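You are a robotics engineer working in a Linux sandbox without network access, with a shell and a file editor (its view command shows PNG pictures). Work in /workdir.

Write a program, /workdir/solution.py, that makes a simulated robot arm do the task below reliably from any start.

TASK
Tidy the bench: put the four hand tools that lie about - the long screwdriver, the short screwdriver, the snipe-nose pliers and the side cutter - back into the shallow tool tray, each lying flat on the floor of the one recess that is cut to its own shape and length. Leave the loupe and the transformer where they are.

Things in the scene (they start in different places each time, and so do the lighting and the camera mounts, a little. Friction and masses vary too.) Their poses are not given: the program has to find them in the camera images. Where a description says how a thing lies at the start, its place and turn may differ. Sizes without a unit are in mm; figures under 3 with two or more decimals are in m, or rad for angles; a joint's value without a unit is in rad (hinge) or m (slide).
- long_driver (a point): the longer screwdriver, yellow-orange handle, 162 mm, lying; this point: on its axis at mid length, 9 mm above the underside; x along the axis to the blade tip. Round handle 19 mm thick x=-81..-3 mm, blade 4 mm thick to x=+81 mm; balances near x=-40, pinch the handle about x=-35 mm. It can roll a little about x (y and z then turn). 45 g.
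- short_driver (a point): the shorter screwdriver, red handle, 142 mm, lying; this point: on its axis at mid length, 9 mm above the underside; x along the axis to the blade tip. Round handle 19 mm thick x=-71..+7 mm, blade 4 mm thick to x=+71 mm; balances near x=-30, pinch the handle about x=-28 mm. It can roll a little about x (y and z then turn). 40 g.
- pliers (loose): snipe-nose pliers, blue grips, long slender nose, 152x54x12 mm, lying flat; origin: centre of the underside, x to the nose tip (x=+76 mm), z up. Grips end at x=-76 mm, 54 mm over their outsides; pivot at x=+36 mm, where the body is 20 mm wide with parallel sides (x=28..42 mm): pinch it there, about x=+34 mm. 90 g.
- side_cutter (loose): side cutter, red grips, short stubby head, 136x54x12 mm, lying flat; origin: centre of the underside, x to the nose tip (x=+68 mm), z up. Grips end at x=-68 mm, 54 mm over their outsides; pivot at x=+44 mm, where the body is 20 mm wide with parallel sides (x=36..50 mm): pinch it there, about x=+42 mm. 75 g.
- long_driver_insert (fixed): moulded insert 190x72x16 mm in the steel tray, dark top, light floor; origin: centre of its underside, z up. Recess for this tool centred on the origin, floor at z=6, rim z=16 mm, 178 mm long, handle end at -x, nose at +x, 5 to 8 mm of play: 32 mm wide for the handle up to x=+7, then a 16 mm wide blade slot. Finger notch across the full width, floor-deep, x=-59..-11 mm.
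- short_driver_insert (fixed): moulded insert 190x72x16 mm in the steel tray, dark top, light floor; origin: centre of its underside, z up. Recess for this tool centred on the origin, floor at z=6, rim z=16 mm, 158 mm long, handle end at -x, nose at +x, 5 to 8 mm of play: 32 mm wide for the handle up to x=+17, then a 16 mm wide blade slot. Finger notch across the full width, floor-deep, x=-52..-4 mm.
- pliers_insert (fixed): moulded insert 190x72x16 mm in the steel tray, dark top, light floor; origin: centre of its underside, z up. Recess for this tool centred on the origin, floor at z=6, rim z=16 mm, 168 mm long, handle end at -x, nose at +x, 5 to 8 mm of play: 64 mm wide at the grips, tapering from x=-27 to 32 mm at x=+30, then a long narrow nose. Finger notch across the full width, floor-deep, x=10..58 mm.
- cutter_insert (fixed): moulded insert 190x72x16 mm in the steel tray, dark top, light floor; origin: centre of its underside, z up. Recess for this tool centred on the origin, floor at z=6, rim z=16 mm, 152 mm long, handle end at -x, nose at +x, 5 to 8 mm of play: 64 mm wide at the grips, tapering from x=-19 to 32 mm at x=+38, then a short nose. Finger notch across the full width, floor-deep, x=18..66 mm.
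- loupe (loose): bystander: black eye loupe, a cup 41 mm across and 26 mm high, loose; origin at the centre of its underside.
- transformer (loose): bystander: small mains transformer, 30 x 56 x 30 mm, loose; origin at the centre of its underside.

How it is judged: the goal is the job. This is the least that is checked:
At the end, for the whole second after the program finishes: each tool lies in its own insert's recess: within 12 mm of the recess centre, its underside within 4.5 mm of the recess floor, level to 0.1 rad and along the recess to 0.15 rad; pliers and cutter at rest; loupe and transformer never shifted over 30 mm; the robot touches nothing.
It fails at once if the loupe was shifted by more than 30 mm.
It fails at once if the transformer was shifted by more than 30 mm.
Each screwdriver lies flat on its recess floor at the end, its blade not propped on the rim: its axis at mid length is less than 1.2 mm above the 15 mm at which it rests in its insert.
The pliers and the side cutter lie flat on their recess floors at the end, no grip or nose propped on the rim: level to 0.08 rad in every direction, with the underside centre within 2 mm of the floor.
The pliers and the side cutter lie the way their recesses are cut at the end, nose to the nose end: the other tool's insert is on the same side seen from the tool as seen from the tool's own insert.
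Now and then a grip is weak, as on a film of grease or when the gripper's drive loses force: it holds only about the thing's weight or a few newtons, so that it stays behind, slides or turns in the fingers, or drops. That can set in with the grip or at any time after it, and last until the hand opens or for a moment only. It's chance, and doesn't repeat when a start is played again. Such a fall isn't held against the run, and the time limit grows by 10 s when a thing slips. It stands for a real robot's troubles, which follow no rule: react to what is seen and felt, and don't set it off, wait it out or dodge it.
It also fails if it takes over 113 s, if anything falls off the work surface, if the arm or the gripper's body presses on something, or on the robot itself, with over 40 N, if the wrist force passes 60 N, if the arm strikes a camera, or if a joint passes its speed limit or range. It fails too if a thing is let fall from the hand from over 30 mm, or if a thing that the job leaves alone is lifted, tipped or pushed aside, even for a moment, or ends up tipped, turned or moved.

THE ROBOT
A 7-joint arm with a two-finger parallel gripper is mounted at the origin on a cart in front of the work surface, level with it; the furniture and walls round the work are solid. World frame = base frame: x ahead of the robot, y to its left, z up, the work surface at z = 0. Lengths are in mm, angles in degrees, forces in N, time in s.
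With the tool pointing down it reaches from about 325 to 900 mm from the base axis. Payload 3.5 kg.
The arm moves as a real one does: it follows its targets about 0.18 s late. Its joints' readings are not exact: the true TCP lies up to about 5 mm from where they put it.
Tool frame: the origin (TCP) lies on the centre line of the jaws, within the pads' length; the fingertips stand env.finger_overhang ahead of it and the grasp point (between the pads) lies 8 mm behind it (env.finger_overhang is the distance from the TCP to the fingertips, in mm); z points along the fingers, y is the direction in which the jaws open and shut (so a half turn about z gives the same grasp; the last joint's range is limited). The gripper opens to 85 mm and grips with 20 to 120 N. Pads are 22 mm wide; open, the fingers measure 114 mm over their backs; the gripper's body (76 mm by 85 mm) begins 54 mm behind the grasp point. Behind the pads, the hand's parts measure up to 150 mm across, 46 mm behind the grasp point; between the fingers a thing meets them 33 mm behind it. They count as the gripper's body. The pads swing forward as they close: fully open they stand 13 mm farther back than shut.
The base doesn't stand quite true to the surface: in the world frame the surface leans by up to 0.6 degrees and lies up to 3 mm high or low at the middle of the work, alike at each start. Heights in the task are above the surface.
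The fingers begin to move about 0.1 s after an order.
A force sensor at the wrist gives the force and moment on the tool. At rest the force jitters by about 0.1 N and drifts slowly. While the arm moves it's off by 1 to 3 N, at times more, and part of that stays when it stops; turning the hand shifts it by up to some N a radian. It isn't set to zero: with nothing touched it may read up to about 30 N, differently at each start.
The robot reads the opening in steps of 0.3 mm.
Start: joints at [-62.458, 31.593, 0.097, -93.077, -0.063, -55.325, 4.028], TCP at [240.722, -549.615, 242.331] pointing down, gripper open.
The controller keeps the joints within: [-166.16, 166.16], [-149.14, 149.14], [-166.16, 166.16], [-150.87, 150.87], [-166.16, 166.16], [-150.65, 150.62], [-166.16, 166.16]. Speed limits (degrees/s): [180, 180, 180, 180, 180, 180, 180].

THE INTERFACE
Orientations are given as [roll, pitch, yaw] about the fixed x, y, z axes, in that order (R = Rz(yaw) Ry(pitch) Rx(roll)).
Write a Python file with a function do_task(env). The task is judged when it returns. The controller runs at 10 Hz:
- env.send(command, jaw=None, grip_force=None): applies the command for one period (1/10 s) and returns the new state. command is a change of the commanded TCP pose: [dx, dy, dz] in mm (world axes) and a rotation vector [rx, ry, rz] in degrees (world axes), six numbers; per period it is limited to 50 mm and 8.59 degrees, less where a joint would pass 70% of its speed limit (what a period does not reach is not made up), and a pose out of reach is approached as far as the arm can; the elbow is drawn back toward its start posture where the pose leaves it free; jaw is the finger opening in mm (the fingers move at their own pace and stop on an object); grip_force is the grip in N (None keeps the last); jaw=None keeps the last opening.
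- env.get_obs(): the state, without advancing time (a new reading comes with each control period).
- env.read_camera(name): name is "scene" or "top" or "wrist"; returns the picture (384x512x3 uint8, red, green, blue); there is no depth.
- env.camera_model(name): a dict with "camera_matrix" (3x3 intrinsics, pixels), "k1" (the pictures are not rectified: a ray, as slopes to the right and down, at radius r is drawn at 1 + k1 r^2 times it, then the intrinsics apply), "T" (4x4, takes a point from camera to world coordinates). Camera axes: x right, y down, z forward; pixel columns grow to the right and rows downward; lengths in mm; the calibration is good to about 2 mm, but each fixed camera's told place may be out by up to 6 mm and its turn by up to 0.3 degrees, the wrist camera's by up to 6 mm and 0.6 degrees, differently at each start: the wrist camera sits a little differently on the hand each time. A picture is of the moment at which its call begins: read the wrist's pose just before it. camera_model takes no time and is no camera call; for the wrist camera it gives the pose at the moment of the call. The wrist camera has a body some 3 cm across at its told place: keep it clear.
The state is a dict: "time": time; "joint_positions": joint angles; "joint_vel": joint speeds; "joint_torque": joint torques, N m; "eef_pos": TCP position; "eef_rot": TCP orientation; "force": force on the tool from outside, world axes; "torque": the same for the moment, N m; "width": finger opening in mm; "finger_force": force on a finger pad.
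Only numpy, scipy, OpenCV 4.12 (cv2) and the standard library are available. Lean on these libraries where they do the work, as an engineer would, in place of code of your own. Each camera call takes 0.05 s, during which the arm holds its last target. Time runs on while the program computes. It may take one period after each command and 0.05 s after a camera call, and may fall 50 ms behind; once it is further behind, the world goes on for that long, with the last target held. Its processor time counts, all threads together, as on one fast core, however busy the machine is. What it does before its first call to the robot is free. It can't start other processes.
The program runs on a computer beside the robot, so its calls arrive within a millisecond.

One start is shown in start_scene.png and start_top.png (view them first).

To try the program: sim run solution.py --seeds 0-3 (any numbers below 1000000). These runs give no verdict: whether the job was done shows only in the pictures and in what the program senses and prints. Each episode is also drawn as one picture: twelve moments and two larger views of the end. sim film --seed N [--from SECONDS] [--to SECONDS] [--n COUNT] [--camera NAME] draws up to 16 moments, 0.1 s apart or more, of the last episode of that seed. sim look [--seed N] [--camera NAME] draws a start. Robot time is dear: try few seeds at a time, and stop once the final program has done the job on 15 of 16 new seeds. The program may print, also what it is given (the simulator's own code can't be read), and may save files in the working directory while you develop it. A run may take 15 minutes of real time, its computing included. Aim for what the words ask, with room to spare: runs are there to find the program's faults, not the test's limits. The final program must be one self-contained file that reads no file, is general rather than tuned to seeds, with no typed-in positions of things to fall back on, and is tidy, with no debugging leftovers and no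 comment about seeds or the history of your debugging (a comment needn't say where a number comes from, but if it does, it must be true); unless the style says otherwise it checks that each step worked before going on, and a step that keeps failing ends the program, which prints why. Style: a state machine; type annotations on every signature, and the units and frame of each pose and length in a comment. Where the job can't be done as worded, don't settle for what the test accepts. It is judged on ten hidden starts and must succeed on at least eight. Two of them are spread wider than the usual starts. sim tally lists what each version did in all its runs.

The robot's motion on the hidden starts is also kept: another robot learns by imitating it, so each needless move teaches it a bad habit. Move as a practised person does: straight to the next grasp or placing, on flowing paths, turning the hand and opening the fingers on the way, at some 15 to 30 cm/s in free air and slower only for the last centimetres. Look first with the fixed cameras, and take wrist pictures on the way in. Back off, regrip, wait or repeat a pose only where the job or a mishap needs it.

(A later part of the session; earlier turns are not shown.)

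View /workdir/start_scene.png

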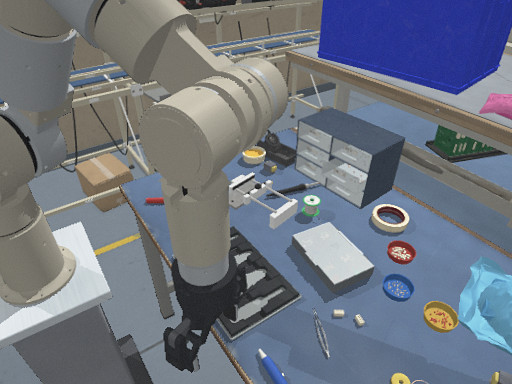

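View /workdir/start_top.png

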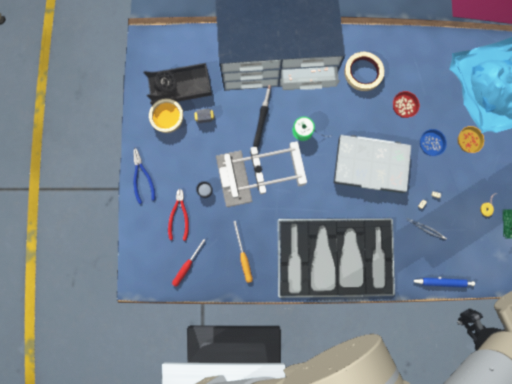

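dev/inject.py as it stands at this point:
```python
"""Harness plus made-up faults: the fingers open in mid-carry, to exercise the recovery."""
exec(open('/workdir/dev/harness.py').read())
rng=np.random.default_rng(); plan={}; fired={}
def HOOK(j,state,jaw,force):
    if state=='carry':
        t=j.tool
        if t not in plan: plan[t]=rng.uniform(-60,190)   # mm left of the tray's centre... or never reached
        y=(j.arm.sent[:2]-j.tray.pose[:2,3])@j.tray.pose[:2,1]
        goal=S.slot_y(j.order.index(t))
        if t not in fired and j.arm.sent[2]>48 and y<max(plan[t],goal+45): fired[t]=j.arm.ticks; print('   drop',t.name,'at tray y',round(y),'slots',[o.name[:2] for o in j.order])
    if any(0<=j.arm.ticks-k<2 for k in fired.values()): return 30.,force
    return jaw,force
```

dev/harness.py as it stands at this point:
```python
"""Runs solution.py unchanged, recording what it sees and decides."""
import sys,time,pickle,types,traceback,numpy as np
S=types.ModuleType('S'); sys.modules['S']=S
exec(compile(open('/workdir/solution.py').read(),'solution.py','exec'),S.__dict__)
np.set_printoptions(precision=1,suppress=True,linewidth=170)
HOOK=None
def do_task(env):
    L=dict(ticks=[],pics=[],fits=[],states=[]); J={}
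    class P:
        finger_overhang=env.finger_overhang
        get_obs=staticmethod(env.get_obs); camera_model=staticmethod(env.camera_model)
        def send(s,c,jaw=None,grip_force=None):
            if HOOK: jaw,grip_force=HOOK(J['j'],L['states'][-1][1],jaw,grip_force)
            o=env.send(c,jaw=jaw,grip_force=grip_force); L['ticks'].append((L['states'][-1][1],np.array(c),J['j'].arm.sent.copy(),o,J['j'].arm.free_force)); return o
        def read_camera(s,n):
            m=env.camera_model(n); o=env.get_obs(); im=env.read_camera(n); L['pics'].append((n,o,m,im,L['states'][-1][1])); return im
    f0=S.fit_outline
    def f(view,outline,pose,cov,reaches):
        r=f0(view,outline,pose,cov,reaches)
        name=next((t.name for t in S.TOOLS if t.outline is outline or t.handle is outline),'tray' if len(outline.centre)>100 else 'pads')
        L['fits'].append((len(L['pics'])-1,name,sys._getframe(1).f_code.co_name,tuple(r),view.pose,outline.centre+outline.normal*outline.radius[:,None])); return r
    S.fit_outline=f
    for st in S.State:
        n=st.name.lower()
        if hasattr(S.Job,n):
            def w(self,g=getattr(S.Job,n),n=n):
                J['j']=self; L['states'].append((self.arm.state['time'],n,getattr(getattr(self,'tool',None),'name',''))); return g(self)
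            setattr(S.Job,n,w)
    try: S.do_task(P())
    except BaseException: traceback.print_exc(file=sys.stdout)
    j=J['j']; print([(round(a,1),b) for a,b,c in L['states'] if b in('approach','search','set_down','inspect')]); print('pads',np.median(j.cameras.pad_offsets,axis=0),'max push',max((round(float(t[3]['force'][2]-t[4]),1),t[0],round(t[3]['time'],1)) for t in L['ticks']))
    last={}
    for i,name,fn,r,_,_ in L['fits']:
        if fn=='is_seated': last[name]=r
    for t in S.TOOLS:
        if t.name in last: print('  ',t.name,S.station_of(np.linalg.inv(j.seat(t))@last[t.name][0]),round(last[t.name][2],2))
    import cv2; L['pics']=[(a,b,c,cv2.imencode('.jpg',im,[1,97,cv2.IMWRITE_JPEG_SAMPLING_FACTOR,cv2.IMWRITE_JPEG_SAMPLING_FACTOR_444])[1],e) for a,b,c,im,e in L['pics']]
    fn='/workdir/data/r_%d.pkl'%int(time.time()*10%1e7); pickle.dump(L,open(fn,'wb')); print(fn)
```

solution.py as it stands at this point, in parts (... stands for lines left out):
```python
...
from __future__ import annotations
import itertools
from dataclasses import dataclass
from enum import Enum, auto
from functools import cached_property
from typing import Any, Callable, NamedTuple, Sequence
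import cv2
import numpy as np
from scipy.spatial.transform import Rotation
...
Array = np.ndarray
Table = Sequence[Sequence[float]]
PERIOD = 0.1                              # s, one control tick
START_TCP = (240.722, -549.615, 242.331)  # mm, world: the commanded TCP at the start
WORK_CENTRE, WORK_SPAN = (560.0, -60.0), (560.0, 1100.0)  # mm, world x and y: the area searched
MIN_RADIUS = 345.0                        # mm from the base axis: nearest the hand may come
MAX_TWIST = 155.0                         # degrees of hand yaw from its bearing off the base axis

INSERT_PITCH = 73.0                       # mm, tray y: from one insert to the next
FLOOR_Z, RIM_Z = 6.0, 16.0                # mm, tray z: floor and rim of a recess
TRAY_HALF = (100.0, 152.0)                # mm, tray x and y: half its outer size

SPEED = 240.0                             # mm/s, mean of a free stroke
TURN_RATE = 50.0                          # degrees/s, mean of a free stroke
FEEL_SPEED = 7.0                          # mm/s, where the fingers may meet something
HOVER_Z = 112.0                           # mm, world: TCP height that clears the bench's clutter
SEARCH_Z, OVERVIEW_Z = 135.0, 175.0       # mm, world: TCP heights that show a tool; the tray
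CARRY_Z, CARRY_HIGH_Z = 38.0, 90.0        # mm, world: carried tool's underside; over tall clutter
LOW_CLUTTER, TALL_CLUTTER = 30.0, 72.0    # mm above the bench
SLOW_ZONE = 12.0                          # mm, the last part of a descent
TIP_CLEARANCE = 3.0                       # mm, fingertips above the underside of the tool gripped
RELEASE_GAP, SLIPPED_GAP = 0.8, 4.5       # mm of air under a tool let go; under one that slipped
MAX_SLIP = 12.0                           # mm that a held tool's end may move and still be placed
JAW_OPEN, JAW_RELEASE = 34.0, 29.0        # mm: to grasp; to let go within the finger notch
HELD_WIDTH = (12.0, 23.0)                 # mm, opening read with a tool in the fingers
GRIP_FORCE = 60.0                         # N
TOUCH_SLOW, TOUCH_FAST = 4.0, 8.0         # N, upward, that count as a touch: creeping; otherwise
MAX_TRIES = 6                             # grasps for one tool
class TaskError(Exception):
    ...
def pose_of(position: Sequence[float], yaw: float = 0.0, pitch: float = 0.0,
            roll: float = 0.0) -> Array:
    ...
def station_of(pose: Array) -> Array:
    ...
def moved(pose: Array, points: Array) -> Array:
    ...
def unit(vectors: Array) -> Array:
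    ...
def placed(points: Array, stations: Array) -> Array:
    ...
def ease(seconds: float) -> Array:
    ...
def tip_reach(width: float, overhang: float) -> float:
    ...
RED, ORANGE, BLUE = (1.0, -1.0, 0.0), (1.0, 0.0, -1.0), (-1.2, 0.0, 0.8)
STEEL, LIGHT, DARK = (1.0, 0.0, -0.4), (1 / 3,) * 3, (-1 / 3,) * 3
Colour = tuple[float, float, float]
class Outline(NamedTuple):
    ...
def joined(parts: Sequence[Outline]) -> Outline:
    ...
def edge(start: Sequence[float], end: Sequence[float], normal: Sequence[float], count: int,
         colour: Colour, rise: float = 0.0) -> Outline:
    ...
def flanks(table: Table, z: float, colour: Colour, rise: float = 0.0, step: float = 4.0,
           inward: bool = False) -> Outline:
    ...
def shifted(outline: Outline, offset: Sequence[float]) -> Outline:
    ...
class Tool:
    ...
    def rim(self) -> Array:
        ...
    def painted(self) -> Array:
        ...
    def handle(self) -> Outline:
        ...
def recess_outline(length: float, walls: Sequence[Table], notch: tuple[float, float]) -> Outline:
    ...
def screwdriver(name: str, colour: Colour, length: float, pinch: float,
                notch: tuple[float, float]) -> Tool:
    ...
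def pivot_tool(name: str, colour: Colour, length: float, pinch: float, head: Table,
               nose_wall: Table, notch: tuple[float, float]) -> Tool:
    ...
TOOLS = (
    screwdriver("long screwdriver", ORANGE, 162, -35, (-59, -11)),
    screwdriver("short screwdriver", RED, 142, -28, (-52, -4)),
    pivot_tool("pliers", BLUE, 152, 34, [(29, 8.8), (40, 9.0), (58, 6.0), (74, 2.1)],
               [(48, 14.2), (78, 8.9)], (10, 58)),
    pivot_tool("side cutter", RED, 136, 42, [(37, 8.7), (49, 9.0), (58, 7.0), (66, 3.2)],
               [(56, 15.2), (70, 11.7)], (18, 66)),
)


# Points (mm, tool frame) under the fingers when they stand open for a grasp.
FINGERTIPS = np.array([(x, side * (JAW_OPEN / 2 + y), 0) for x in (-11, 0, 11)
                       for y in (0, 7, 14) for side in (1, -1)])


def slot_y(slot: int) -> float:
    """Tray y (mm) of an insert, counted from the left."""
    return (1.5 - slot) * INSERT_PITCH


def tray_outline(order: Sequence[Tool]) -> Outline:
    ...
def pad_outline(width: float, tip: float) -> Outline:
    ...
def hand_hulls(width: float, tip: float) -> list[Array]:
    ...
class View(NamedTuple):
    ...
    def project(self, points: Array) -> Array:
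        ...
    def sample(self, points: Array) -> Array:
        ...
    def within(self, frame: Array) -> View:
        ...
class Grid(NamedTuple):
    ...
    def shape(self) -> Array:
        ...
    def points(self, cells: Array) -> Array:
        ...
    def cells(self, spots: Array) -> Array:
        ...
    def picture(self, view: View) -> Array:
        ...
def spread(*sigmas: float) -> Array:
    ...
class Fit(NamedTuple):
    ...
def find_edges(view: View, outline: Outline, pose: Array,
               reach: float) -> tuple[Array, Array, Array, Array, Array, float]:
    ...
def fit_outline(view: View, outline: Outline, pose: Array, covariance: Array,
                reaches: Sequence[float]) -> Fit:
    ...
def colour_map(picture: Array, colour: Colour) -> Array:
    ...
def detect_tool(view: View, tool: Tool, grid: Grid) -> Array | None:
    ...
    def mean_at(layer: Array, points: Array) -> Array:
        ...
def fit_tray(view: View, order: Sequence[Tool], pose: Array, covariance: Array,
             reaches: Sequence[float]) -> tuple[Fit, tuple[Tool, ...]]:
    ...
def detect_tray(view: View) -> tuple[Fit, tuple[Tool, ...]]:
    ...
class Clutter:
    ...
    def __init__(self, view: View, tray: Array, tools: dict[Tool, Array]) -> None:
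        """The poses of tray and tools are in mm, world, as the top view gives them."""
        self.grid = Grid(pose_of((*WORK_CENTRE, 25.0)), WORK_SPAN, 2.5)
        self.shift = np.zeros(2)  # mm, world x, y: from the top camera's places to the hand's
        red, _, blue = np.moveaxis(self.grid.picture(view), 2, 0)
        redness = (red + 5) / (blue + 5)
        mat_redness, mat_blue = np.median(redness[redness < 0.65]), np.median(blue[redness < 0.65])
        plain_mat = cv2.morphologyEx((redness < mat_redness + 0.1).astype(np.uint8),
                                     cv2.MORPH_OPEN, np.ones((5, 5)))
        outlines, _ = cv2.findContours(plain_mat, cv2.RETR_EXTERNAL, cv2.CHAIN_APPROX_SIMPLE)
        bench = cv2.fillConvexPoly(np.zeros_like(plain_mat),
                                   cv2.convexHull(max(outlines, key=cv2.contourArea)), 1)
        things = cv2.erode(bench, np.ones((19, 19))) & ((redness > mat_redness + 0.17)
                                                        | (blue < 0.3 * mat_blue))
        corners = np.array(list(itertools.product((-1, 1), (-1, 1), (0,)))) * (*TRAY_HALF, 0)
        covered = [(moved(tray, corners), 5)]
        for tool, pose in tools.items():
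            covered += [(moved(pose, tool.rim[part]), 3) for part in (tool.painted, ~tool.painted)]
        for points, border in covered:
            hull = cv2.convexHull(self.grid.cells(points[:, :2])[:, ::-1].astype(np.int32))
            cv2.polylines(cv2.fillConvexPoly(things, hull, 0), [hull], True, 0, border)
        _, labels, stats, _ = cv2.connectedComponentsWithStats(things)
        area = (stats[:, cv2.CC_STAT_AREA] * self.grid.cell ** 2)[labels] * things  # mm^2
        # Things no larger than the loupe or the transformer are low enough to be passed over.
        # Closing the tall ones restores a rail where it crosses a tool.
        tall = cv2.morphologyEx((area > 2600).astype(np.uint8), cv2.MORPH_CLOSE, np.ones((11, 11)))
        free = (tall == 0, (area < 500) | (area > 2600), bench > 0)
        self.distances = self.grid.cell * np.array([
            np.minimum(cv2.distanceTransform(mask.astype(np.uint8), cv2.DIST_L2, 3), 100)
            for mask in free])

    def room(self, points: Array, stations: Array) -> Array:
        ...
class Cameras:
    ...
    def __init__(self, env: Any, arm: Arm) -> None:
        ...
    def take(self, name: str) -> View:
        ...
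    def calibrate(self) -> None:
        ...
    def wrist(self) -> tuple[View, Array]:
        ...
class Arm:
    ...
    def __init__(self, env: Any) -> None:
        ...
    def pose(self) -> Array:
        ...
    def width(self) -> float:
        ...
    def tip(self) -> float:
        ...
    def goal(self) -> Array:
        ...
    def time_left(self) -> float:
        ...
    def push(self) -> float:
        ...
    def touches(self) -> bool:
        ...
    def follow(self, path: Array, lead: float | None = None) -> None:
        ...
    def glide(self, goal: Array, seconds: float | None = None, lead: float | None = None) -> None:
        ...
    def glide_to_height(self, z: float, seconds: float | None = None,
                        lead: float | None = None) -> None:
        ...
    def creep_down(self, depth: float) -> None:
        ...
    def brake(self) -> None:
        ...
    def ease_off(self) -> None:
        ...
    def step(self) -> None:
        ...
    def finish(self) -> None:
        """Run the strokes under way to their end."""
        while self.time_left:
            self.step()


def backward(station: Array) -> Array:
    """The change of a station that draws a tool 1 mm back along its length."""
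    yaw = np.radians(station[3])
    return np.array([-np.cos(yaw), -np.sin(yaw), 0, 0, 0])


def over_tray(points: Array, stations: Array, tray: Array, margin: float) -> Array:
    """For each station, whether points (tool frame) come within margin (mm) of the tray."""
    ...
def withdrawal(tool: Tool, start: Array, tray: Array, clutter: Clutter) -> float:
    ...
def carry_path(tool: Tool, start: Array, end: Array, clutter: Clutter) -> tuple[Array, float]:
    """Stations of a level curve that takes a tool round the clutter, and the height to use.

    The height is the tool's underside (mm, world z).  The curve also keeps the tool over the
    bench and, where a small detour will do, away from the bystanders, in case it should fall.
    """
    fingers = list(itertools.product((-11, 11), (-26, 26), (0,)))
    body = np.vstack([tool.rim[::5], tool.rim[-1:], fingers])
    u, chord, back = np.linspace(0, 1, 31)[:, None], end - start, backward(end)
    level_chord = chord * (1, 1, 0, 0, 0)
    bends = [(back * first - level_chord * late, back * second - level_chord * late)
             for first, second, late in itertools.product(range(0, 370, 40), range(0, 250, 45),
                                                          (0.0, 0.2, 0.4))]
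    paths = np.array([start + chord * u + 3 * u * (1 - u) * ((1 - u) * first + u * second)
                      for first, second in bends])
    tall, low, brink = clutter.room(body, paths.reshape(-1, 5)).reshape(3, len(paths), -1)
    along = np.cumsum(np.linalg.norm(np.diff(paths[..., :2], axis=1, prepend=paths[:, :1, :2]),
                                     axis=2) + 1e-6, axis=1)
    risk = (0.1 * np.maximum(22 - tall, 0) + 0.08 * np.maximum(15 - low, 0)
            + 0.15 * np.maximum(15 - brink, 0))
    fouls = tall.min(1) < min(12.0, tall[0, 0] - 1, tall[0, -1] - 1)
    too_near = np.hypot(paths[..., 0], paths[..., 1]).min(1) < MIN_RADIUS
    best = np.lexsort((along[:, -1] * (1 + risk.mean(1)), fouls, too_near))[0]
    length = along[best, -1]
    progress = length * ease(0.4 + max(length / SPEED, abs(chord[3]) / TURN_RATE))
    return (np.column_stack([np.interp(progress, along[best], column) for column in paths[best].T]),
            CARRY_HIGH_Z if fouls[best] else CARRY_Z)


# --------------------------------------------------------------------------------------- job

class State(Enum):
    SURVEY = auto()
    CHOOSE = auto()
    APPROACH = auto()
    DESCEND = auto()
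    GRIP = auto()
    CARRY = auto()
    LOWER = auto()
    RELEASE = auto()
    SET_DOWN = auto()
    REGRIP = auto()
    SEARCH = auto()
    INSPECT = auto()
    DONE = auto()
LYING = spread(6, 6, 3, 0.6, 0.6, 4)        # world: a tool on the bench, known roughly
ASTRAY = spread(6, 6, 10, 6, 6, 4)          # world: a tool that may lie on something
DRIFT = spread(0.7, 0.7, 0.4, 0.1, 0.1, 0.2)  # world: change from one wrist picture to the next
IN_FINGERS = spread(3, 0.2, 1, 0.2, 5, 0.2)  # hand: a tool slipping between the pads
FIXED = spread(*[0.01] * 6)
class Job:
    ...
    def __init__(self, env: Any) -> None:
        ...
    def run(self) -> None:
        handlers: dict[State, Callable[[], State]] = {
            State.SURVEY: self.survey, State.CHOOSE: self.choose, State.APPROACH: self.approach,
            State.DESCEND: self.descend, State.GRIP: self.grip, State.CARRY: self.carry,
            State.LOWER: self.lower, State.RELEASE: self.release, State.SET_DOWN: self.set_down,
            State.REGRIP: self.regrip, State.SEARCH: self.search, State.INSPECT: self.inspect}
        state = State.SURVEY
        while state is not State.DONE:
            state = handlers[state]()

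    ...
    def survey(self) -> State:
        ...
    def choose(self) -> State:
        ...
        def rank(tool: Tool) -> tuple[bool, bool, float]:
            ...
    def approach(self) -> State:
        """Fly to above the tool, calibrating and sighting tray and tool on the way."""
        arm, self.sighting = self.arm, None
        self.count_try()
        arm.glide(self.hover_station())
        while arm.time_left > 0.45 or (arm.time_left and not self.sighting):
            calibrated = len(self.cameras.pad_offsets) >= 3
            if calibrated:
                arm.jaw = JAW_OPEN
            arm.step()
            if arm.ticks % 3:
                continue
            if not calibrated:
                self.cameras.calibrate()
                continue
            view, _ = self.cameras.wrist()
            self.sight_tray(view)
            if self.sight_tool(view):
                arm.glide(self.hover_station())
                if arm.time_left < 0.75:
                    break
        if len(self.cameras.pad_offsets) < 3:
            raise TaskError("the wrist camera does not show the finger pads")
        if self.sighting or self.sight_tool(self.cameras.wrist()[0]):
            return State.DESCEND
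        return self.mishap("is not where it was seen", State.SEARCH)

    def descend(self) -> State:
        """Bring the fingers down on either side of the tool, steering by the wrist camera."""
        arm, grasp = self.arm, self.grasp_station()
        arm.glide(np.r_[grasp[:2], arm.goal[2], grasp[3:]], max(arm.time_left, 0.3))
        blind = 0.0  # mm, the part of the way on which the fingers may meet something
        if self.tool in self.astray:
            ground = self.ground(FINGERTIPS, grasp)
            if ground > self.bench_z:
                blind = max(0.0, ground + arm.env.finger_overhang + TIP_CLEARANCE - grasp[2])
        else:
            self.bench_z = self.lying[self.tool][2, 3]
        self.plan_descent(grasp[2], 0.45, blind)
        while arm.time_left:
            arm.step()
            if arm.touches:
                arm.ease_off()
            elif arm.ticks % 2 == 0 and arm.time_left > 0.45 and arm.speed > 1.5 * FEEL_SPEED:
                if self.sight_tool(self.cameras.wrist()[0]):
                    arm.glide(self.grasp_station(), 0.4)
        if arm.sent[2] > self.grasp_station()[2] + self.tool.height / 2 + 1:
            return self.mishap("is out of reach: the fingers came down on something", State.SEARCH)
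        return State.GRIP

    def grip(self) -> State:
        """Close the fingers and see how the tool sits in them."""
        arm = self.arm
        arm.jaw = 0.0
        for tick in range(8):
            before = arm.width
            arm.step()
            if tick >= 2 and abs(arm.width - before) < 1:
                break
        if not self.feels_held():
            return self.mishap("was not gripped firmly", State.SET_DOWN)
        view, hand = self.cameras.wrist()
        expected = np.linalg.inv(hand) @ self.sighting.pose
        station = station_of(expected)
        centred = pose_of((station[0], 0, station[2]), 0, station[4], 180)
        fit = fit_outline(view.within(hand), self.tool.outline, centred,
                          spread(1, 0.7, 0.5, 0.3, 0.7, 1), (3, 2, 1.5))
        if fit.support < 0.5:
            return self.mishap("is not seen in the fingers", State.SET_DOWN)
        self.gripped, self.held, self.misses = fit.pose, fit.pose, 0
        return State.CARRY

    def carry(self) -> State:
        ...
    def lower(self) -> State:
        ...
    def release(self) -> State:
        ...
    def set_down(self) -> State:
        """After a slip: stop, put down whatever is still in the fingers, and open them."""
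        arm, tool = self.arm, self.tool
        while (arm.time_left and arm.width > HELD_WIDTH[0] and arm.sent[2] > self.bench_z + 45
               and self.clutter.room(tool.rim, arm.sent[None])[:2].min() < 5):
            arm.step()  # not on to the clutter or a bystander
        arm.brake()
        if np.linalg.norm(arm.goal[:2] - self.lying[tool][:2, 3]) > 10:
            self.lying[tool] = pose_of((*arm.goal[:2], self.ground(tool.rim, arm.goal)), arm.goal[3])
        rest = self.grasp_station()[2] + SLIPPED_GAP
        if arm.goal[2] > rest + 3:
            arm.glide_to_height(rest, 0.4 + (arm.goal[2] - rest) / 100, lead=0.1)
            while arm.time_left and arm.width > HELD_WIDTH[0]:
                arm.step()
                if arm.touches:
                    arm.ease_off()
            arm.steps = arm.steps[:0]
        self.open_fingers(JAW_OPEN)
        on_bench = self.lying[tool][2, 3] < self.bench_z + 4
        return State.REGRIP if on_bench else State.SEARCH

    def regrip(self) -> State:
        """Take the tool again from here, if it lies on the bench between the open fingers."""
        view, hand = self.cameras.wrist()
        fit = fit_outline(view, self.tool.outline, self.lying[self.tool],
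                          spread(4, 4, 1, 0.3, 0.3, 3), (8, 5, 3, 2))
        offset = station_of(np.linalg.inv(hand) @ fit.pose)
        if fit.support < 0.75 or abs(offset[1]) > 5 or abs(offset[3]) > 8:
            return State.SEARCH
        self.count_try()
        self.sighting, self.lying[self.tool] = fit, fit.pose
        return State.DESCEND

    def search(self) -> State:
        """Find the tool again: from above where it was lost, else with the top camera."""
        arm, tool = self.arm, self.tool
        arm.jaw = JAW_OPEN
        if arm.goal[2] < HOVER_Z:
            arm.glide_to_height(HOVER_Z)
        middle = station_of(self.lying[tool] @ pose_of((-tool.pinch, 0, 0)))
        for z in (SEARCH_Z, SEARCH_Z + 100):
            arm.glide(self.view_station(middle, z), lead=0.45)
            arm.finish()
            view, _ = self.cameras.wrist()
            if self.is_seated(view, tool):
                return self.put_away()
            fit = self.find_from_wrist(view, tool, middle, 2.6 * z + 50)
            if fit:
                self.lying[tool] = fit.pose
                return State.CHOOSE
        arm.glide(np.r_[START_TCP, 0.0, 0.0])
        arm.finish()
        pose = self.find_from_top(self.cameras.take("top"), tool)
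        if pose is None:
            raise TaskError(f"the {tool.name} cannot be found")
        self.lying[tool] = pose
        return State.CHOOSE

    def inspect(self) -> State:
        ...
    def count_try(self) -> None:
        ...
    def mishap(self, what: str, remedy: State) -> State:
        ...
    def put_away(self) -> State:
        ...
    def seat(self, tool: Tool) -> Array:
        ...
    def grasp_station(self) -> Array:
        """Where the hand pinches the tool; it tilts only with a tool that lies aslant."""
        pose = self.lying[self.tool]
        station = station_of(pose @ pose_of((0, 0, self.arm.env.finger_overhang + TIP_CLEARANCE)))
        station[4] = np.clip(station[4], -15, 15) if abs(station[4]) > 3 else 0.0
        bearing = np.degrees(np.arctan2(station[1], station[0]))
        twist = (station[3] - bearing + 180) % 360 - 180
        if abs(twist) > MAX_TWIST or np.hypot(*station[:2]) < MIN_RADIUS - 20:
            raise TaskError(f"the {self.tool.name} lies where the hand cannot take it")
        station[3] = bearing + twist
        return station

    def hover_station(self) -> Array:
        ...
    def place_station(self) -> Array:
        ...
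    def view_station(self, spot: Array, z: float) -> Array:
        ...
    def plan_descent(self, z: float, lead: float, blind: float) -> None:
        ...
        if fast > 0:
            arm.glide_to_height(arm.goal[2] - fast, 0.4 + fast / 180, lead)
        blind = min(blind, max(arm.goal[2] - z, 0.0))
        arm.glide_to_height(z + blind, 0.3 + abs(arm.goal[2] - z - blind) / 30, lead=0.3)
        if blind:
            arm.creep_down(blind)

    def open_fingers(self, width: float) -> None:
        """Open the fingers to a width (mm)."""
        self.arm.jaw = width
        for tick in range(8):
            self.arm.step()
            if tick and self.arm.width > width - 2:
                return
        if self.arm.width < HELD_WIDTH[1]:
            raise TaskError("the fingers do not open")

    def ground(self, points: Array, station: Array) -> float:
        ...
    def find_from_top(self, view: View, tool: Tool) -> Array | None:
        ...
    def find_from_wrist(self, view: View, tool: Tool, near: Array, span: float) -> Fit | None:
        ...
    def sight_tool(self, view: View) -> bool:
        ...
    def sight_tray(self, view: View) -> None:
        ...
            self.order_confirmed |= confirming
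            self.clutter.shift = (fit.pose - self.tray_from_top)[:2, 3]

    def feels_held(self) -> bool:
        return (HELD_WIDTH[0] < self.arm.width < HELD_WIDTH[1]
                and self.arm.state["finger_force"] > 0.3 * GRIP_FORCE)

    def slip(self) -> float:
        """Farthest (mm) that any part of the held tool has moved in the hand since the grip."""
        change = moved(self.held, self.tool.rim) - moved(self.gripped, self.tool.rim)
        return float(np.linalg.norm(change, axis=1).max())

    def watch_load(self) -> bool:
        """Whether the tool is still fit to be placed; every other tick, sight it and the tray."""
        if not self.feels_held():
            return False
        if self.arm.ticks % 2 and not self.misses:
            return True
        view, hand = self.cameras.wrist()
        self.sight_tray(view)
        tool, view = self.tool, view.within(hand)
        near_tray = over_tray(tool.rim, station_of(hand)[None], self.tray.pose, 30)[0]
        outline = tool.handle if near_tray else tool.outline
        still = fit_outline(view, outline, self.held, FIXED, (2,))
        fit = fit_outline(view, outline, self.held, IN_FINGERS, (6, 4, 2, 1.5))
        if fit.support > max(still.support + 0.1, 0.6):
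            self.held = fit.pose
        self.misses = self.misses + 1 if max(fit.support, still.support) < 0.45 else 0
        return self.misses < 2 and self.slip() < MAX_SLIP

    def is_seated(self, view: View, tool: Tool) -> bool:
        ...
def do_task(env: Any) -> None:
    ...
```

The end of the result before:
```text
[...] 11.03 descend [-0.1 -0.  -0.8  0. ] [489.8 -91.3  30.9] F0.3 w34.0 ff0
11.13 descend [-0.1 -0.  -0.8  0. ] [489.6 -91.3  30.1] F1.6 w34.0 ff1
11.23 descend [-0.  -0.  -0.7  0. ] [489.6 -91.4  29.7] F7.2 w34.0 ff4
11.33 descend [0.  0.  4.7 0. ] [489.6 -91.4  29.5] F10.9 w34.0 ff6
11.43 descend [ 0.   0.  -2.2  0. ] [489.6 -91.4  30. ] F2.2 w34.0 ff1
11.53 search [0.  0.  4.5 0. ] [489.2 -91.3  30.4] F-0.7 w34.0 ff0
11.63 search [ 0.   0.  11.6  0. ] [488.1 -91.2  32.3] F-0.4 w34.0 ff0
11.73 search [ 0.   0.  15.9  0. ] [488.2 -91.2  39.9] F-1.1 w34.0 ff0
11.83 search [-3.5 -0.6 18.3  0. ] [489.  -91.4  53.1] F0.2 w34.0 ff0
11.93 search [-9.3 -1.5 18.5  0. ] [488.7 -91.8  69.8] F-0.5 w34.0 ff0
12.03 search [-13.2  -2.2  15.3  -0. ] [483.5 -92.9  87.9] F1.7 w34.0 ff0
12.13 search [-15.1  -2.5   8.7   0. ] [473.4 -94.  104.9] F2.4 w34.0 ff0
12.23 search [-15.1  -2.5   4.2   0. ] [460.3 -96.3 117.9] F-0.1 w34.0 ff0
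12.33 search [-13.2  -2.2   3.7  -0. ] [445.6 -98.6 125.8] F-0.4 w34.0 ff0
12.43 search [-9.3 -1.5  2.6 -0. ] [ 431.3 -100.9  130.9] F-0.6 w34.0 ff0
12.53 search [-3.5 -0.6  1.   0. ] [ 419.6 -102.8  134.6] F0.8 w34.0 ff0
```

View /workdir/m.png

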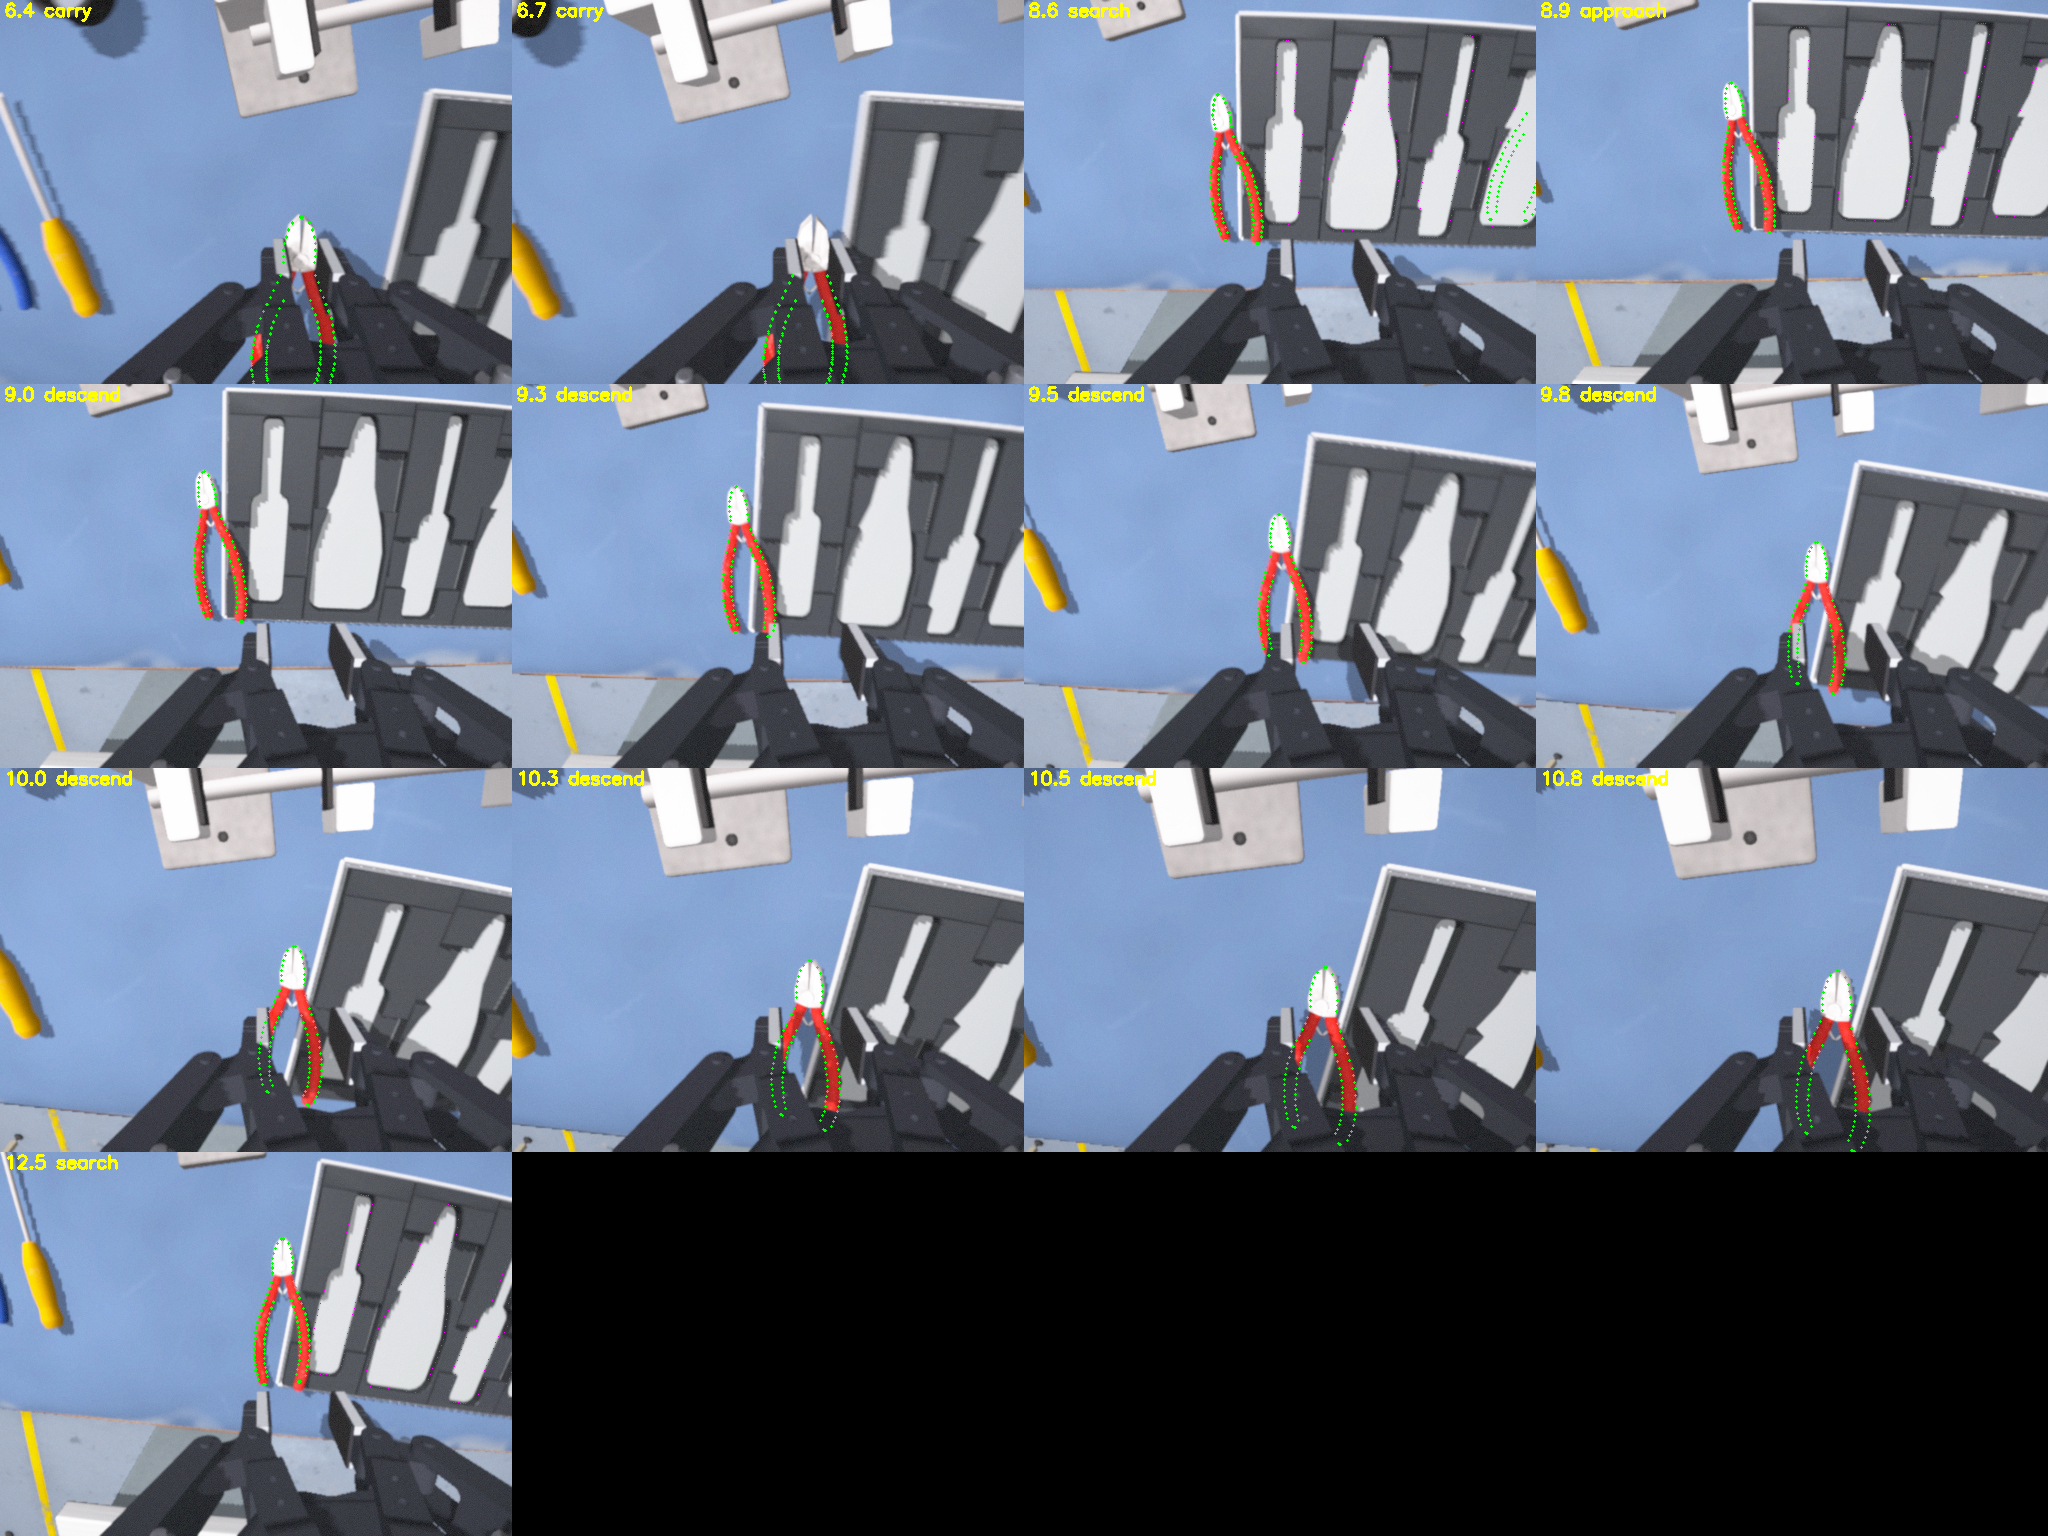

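```bash
cd /workdir; python3 - <<'E'
exec(open('dev/ed.py').read())
rep("TRAY_HALF = (100.0, 152.0) ","TRAY_HALF = (99.0, 149.0)  ")
rep("covered = [(moved(tray, corners), 5)]","covered = [(moved(tray, corners), 7)]")
between("# Points (mm, tool frame) under the fingers","def slot_y(",'''def fingertips(width: float, thickness: float = 14.5) -> Array:
    """Points (mm, tool frame) under the two fingers at an opening (mm)."""
    return np.array([(x, side * (width / 2 + y), 0) for x in (-11, 0, 11)
                     for y in np.linspace(0, thickness, 3) for side in (1, -1)])


''')
rep("self.ground(FINGERTIPS, grasp)","self.ground(fingertips(JAW_OPEN), grasp)")
rep('''    fingers = list(itertools.product((-11, 11), (-26, 26), (0,)))
    body = np.vstack([tool.rim[::5], tool.rim[-1:], fingers])''','''    body = np.vstack([tool.rim[::5], tool.rim[-1:], fingertips(HELD_WIDTH[1])])''')
rep("    REGRIP = auto()\n","    REGRIP = auto()\n    SHIFT = auto()\n")
rep("State.REGRIP: self.regrip, State.SEARCH: self.search, State.INSPECT: self.inspect}","State.REGRIP: self.regrip, State.SHIFT: self.shift, State.SEARCH: self.search,\n            State.INSPECT: self.inspect}")
rep('''"is out of reach: the fingers came down on something", State.SEARCH)''','''"lies too close to something for the fingers", State.SHIFT)''')
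between("        arm.jaw = 0.0\n        for tick","        view, hand = self.cameras.wrist()\n        expected",'''        self.close_fingers()
        if not self.feels_held():
            stuck = self.tries[self.tool] >= 3 and arm.width < HELD_WIDTH[0]
            return self.mishap("was not gripped firmly", State.SHIFT if stuck else State.SET_DOWN)
''')
rep('''        fit = fit_outline(view.within(hand), self.tool.outline, centred,
                          spread(1, 0.7, 0.5, 0.3, 0.7, 1), (3, 2, 1.5))
''','''        doubt = 9.0 if self.lying[self.tool][2, 3] > self.bench_z + 4 or station[4] > 3 else 1.0
        fit = fit_outline(view.within(hand), self.outline_in_hand(), centred,
                          doubt * spread(1, 0.3, 0.5, 0.2, 0.7, 0.4), (4, 2, 1.5))
''')
rep("9.0 if self.lying[self.tool][2, 3] > self.bench_z + 4 or station[4] > 3 else 1.0","4.0 if self.tool in self.astray else 1.0")
between("        while (arm.time_left and arm.width > HELD_WIDTH[0] and arm.sent[2]","        self.open_fingers(JAW_OPEN)\n        on_bench",'''        arm.brake()
        if np.linalg.norm(arm.goal[:2] - self.lying[tool][:2, 3]) > 10:
            if arm.width > HELD_WIDTH[0]:
                arm.glide(arm.goal + self.way_to_clear_ground(arm.goal, 0.0))
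            self.lying[tool] = pose_of((*arm.goal[:2], self.ground(tool.rim, arm.goal)), arm.goal[3])
        rest = self.grasp_station()[2] + SLIPPED_GAP
        if arm.goal[2] > rest + 3 and arm.width > HELD_WIDTH[0]:
            arm.glide_to_height(rest, 0.4 + (arm.goal[2] - rest) / 100, lead=0.4)
            while arm.time_left and arm.width > HELD_WIDTH[0]:
                arm.step()
                if arm.touches:
                    arm.ease_off()
            arm.steps = arm.steps[:0]
''')
rep("    def search(self)",'''    def shift(self) -> State:
        """Pinch a tool that is hemmed in by whichever part is free, and move it into the open."""
        arm, tool, pose = self.arm, self.tool, self.lying[self.tool]
        hold, width, blind = self.free_hold()
        offset = self.way_to_clear_ground(station_of(pose), 30.0)
        lowest = moved(pose, tool.rim)[:, 2].min() - tool.height / 2  # mm, world z
        under, beyond = (self.ground(tool.rim, station_of(pose) + way) for way in (0, offset))
        self.open_fingers(max(arm.width, JAW_RELEASE))
        arm.glide_to_height(max(arm.goal[2], hold[2]) + 25)
        arm.glide(np.r_[hold[:2], arm.goal[2], hold[3:]], lead=0.1)
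        arm.finish()
        arm.jaw = width
        self.plan_descent(hold[2], 0.0, blind)
        arm.finish_or_touch()
        self.close_fingers()
        if arm.state["finger_force"] > 0.3 * GRIP_FORCE and arm.width > 0.5:
            start_z = arm.goal[2]
            arm.glide_to_height(start_z + max(under, beyond) - lowest + SLIPPED_GAP)
            arm.glide(arm.goal + offset, lead=0.1)
            arm.glide_to_height(start_z + beyond - lowest + SLIPPED_GAP, 0.8, lead=0.1)
            arm.finish_or_touch()
            self.lying[tool] = pose_of(offset[:3]) @ pose
        self.open_fingers(width)
        return State.SEARCH

    def search(self)''')
rep('''        arm.jaw = JAW_OPEN
        if arm.goal[2] < HOVER_Z:''','''        if arm.goal[2] < HOVER_Z:''')
rep('''            self.step()


def backward''','''            self.step()

    def finish_or_touch(self) -> None:
        """Run the strokes under way to their end, or until something is touched."""
        while self.time_left:
            self.step()
            if self.touches:
                self.ease_off()


def backward''')
rep('''        station = station_of(pose @ pose_of((0, 0, self.arm.env.finger_overhang + TIP_CLEARANCE)))
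        station[4] = np.clip(station[4], -15, 15) if abs(station[4]) > 3 else 0.0
''','''        station = station_of(pose @ pose_of((0, 0, self.tool.height / 2)))
        station[4] = np.clip(station[4], -15, 15) if abs(station[4]) > 3 else 0.0
        above_middle = self.arm.env.finger_overhang + TIP_CLEARANCE - self.tool.height / 2
        station[:3] = moved(pose_of(station[:3], *station[3:]), np.array([0, 0, above_middle]))
        if self.tool in self.astray:
            station[2] = max(station[2], self.bench_z + self.arm.env.finger_overhang + 2
                             + 0.2 * abs(station[4]))
''')
rep("    def open_fingers(",'''    def free_hold(self) -> tuple[Array, float, float]:
        """The station and opening (mm) for pinching the tool's freest round part.

        Also the part (mm) of the way down on which the fingers may meet something.
        """
        pose, outline = self.lying[self.tool], self.tool.outline
        side = np.abs(outline.centre[:, 1])
        holds = []
        for i in np.flatnonzero((outline.radius > 0) & (outline.normal[:, 1] > 0)
                                & ((side == 0) | (side > 17))):
            spot, along = moved(pose, outline.centre[i]), pose[:3, :3] @ outline.tangent[i]
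            station = np.r_[spot, np.degrees(np.arctan2(along[1], along[0])), 0.0]
            width = 2 * outline.radius[i] + 6
            tight, roomy = (self.ground(fingertips(width, thickness), station)
                            for thickness in (7.0, 15.0))
            merit = (2 * min(spot[2] - tight, 4) + min(spot[2] - roomy, 4)
                     - 0.02 * np.linalg.norm(outline.centre[i]))
            tips = max(spot[2] - 4, self.bench_z + 2)
            station[2] = tips + self.arm.env.finger_overhang
            station[3] = self.arm.goal[3] + (station[3] - self.arm.goal[3] + 180) % 360 - 180
            holds.append((merit, station, width, max(roomy + 3 - tips, 5.0)))
        return max(holds, key=lambda hold: hold[0])[1:]

    def way_to_clear_ground(self, station: Array, least: float) -> Array:
        """The sideways change of a station, least (mm) or more, to the best place for the tool.

        That is the open bench, or else a level part of the tray, with room for the fingers.
        """
        body = np.vstack([self.tool.rim[::2], fingertips(JAW_OPEN + 16)])
        ways = []
        for side in (1, -1):
            for distance in np.arange(0.0, 91.0, 15.0):
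                way = side * distance * np.r_[self.tray.pose[:2, 1], 0, 0, 0]
                highest = self.ground(body, station + way) - self.bench_z
                centre = self.ground(np.zeros((1, 3)), station + way) - self.bench_z
                to_tall, _, to_brink = self.clutter.room(self.tool.rim, (station + way)[None])[:, 0]
                if distance and (to_tall < 5 or to_brink < 10):
                    break
                ways.append((distance < least, highest + 2 * (highest - centre) + distance / 4, way))
        return min(ways, key=lambda option: option[:2])[2]

    def close_fingers(self) -> None:
        self.arm.jaw = 0.0
        for tick in range(8):
            before = self.arm.width
            self.arm.step()
            if tick >= 2 and abs(self.arm.width - before) < 1:
                return

    def open_fingers(''')
rep('''        if self.arm.width < HELD_WIDTH[1]:
            raise TaskError("the fingers do not open")''','''        if self.arm.width < width - 6:
            raise TaskError("the fingers do not open")''')
rep('''        tool, view = self.tool, view.within(hand)
        near_tray = over_tray(tool.rim, station_of(hand)[None], self.tray.pose, 30)[0]
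        outline = tool.handle if near_tray else tool.outline
''','''        view, outline = view.within(hand), self.outline_in_hand()
''')
rep("    def slip(self)",'''    def outline_in_hand(self) -> Outline:
        """The edges of the held tool that can be trusted against what lies beneath it."""
        near_tray = over_tray(self.tool.rim, station_of(self.arm.pose)[None], self.tray.pose, 30)
        return self.tool.handle if near_tray[0] else self.tool.outline

    def slip(self)''')
done()
s=open('dev/inject.py').read().replace("rng.uniform(-60,190)","rng.uniform(150,215)"); open('dev/inject_edge.py','w').write(s)
s=open('dev/harness.py').read().replace("'set_down','inspect'","'set_down','inspect','shift','regrip'"); open('dev/harness.py','w').write(s)
E
sim run dev/inject_edge.py --seeds 11-13 | grep -v drawn
```

```text
seed 11: ran (45.79 s, 0.29 s of it while the program computed)
  peaks (forces smoothed over 0.04 s; joint_speed as a share of its limit): {'wrist_N': 30.74, 'joint_speed': 0.2}
  printed:
    5.4 s: the side cutter slipped on the way
       drop side cutter at tray y 189 slots ['sh', 'pl', 'lo', 'si']
    7.9 s: the side cutter slipped on the way
    13.4 s: the side cutter lies too close to something for the fingers
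    23.1 s: the side cutter was not gripped firmly
    30.5 s: the side cutter lies too close to something for the fingers
    38.3 s: the side cutter lies too close to something for the fingers
    Stopped: the side cutter is not put away after 6 tries.
    [(0.0, 'approach'), (5.4, 'set_down'), (5.7, 'regrip'), (7.9, 'set_down'), (8.6, 'regrip'), (8.6, 'search'), (9.6, 'approach'), (13.4, 'shift'), (17.1, 'search'), (18.3, 'approach'), (23.1, 'shift'), (26.4, 'search'), (27.6, 'approach'), (30.5, 'shift'), (34.2, 'search'), (35.4, 'approach'), (38.3, 'shift'), (43.2, 'search'), (44.4, 'approach')]
    pads [-6.2  1.7  1.1] max push (22.2, 'shift', 25.7)
       side cutter [-0.  0.  0.  0.  0.] 0.0
    /workdir/data/r_2179388.pkl
seed 12: ran (77.13 s, 0.42 s of it while the program computed)
  peaks (forces smoothed over 0.04 s; joint_speed as a share of its limit): {'wrist_N': 12.45, 'joint_speed': 0.23}
  printed:
       drop side cutter at tray y 151 slots ['pl', 'sh', 'si', 'lo']
    7.1 s: the side cutter slipped on the way
    11.4 s: the side cutter was not gripped firmly
       drop short screwdriver at tray y 200 slots ['pl', 'sh', 'si', 'lo']
    24.9 s: the short screwdriver slipped on the way
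    29.2 s: the short screwdriver lies too close to something for the fingers
    46.6 s: the long screwdriver slipped on the way
       drop long screwdriver at tray y 175 slots ['pl', 'sh', 'si', 'lo']
    50.0 s: the long screwdriver slipped on the way
       drop pliers at tray y 147 slots ['pl', 'sh', 'si', 'lo']
    66.6 s: the pliers fell over its recess
    All four tools lie in their recesses.
    [(0.0, 'approach'), (7.1, 'set_down'), (7.8, 'search'), (8.9, 'approach'), (11.4, 'set_down'), (11.7, 'search'), (12.7, 'approach'), (18.8, 'approach'), (24.9, 'set_down'), (25.6, 'search'), (26.4, 'approach'), (29.2, 'shift'), (35.8, 'search'), (37.0, 'approach'), (42.2, 'approach'), (46.6, 'set_down'), (46.8, 'regrip'), (50.0, 'set_down'), (50.7, 'search'), (51.5, 'approach'), (58.4, 'approach'), (66.6, 'set_down'), (67.0, 'search'), (68.0, 'approach'), (74.5, 'inspect')]
    pads [ 0.7 -0.3 -3.6] max push (15.3, 'grip', 54.1)
       long screwdriver [-0.1 -1.5 -0.3  0.  -0.1] 1.0
       short screwdriver [ 0.6  0.3 -0.4  0.  -0.1] 1.0
       pliers [ 2.  -2.3 -0.6  0.7 -0.1] 1.0
       side cutter [ 0.1  0.7 -0.7 -0.3 -0.3] 1.0
    /workdir/data/r_2180625.pkl
seed 13: ran (59.25 s, 0.35 s of it while the program computed)
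  peaks (forces smoothed over 0.04 s; joint_speed as a share of its limit): {'wrist_N': 18.48, 'joint_speed': 0.29}
  printed:
       drop pliers at tray y 192 slots ['si', 'lo', 'sh', 'pl']
    7.1 s: the pliers slipped on the way
    11.7 s: the pliers lies too close to something for the fingers
    25.7 s: the pliers was not gripped firmly
    33.4 s: the pliers lies too close to something for the fingers
    40.9 s: the pliers lies too close to something for the fingers
    56.3 s: the pliers is not seen in the fingers
    Stopped: the pliers is not put away after 6 tries.
    [(0.0, 'approach'), (7.1, 'set_down'), (7.8, 'search'), (8.8, 'approach'), (11.7, 'shift'), (15.5, 'search'), (20.1, 'approach'), (25.7, 'shift'), (29.4, 'search'), (30.5, 'approach'), (33.4, 'shift'), (37.2, 'search'), (38.3, 'approach'), (40.9, 'shift'), (45.8, 'search'), (50.2, 'approach'), (56.3, 'set_down'), (56.7, 'search'), (57.8, 'approach')]
    pads [-1.5  3.1 -2.9] max push (18.7, 'shift', 29.0)
       pliers [ 0. -0.  0.  0.  0.] 0.0
    /workdir/data/r_2179842.pkl
3 run
```

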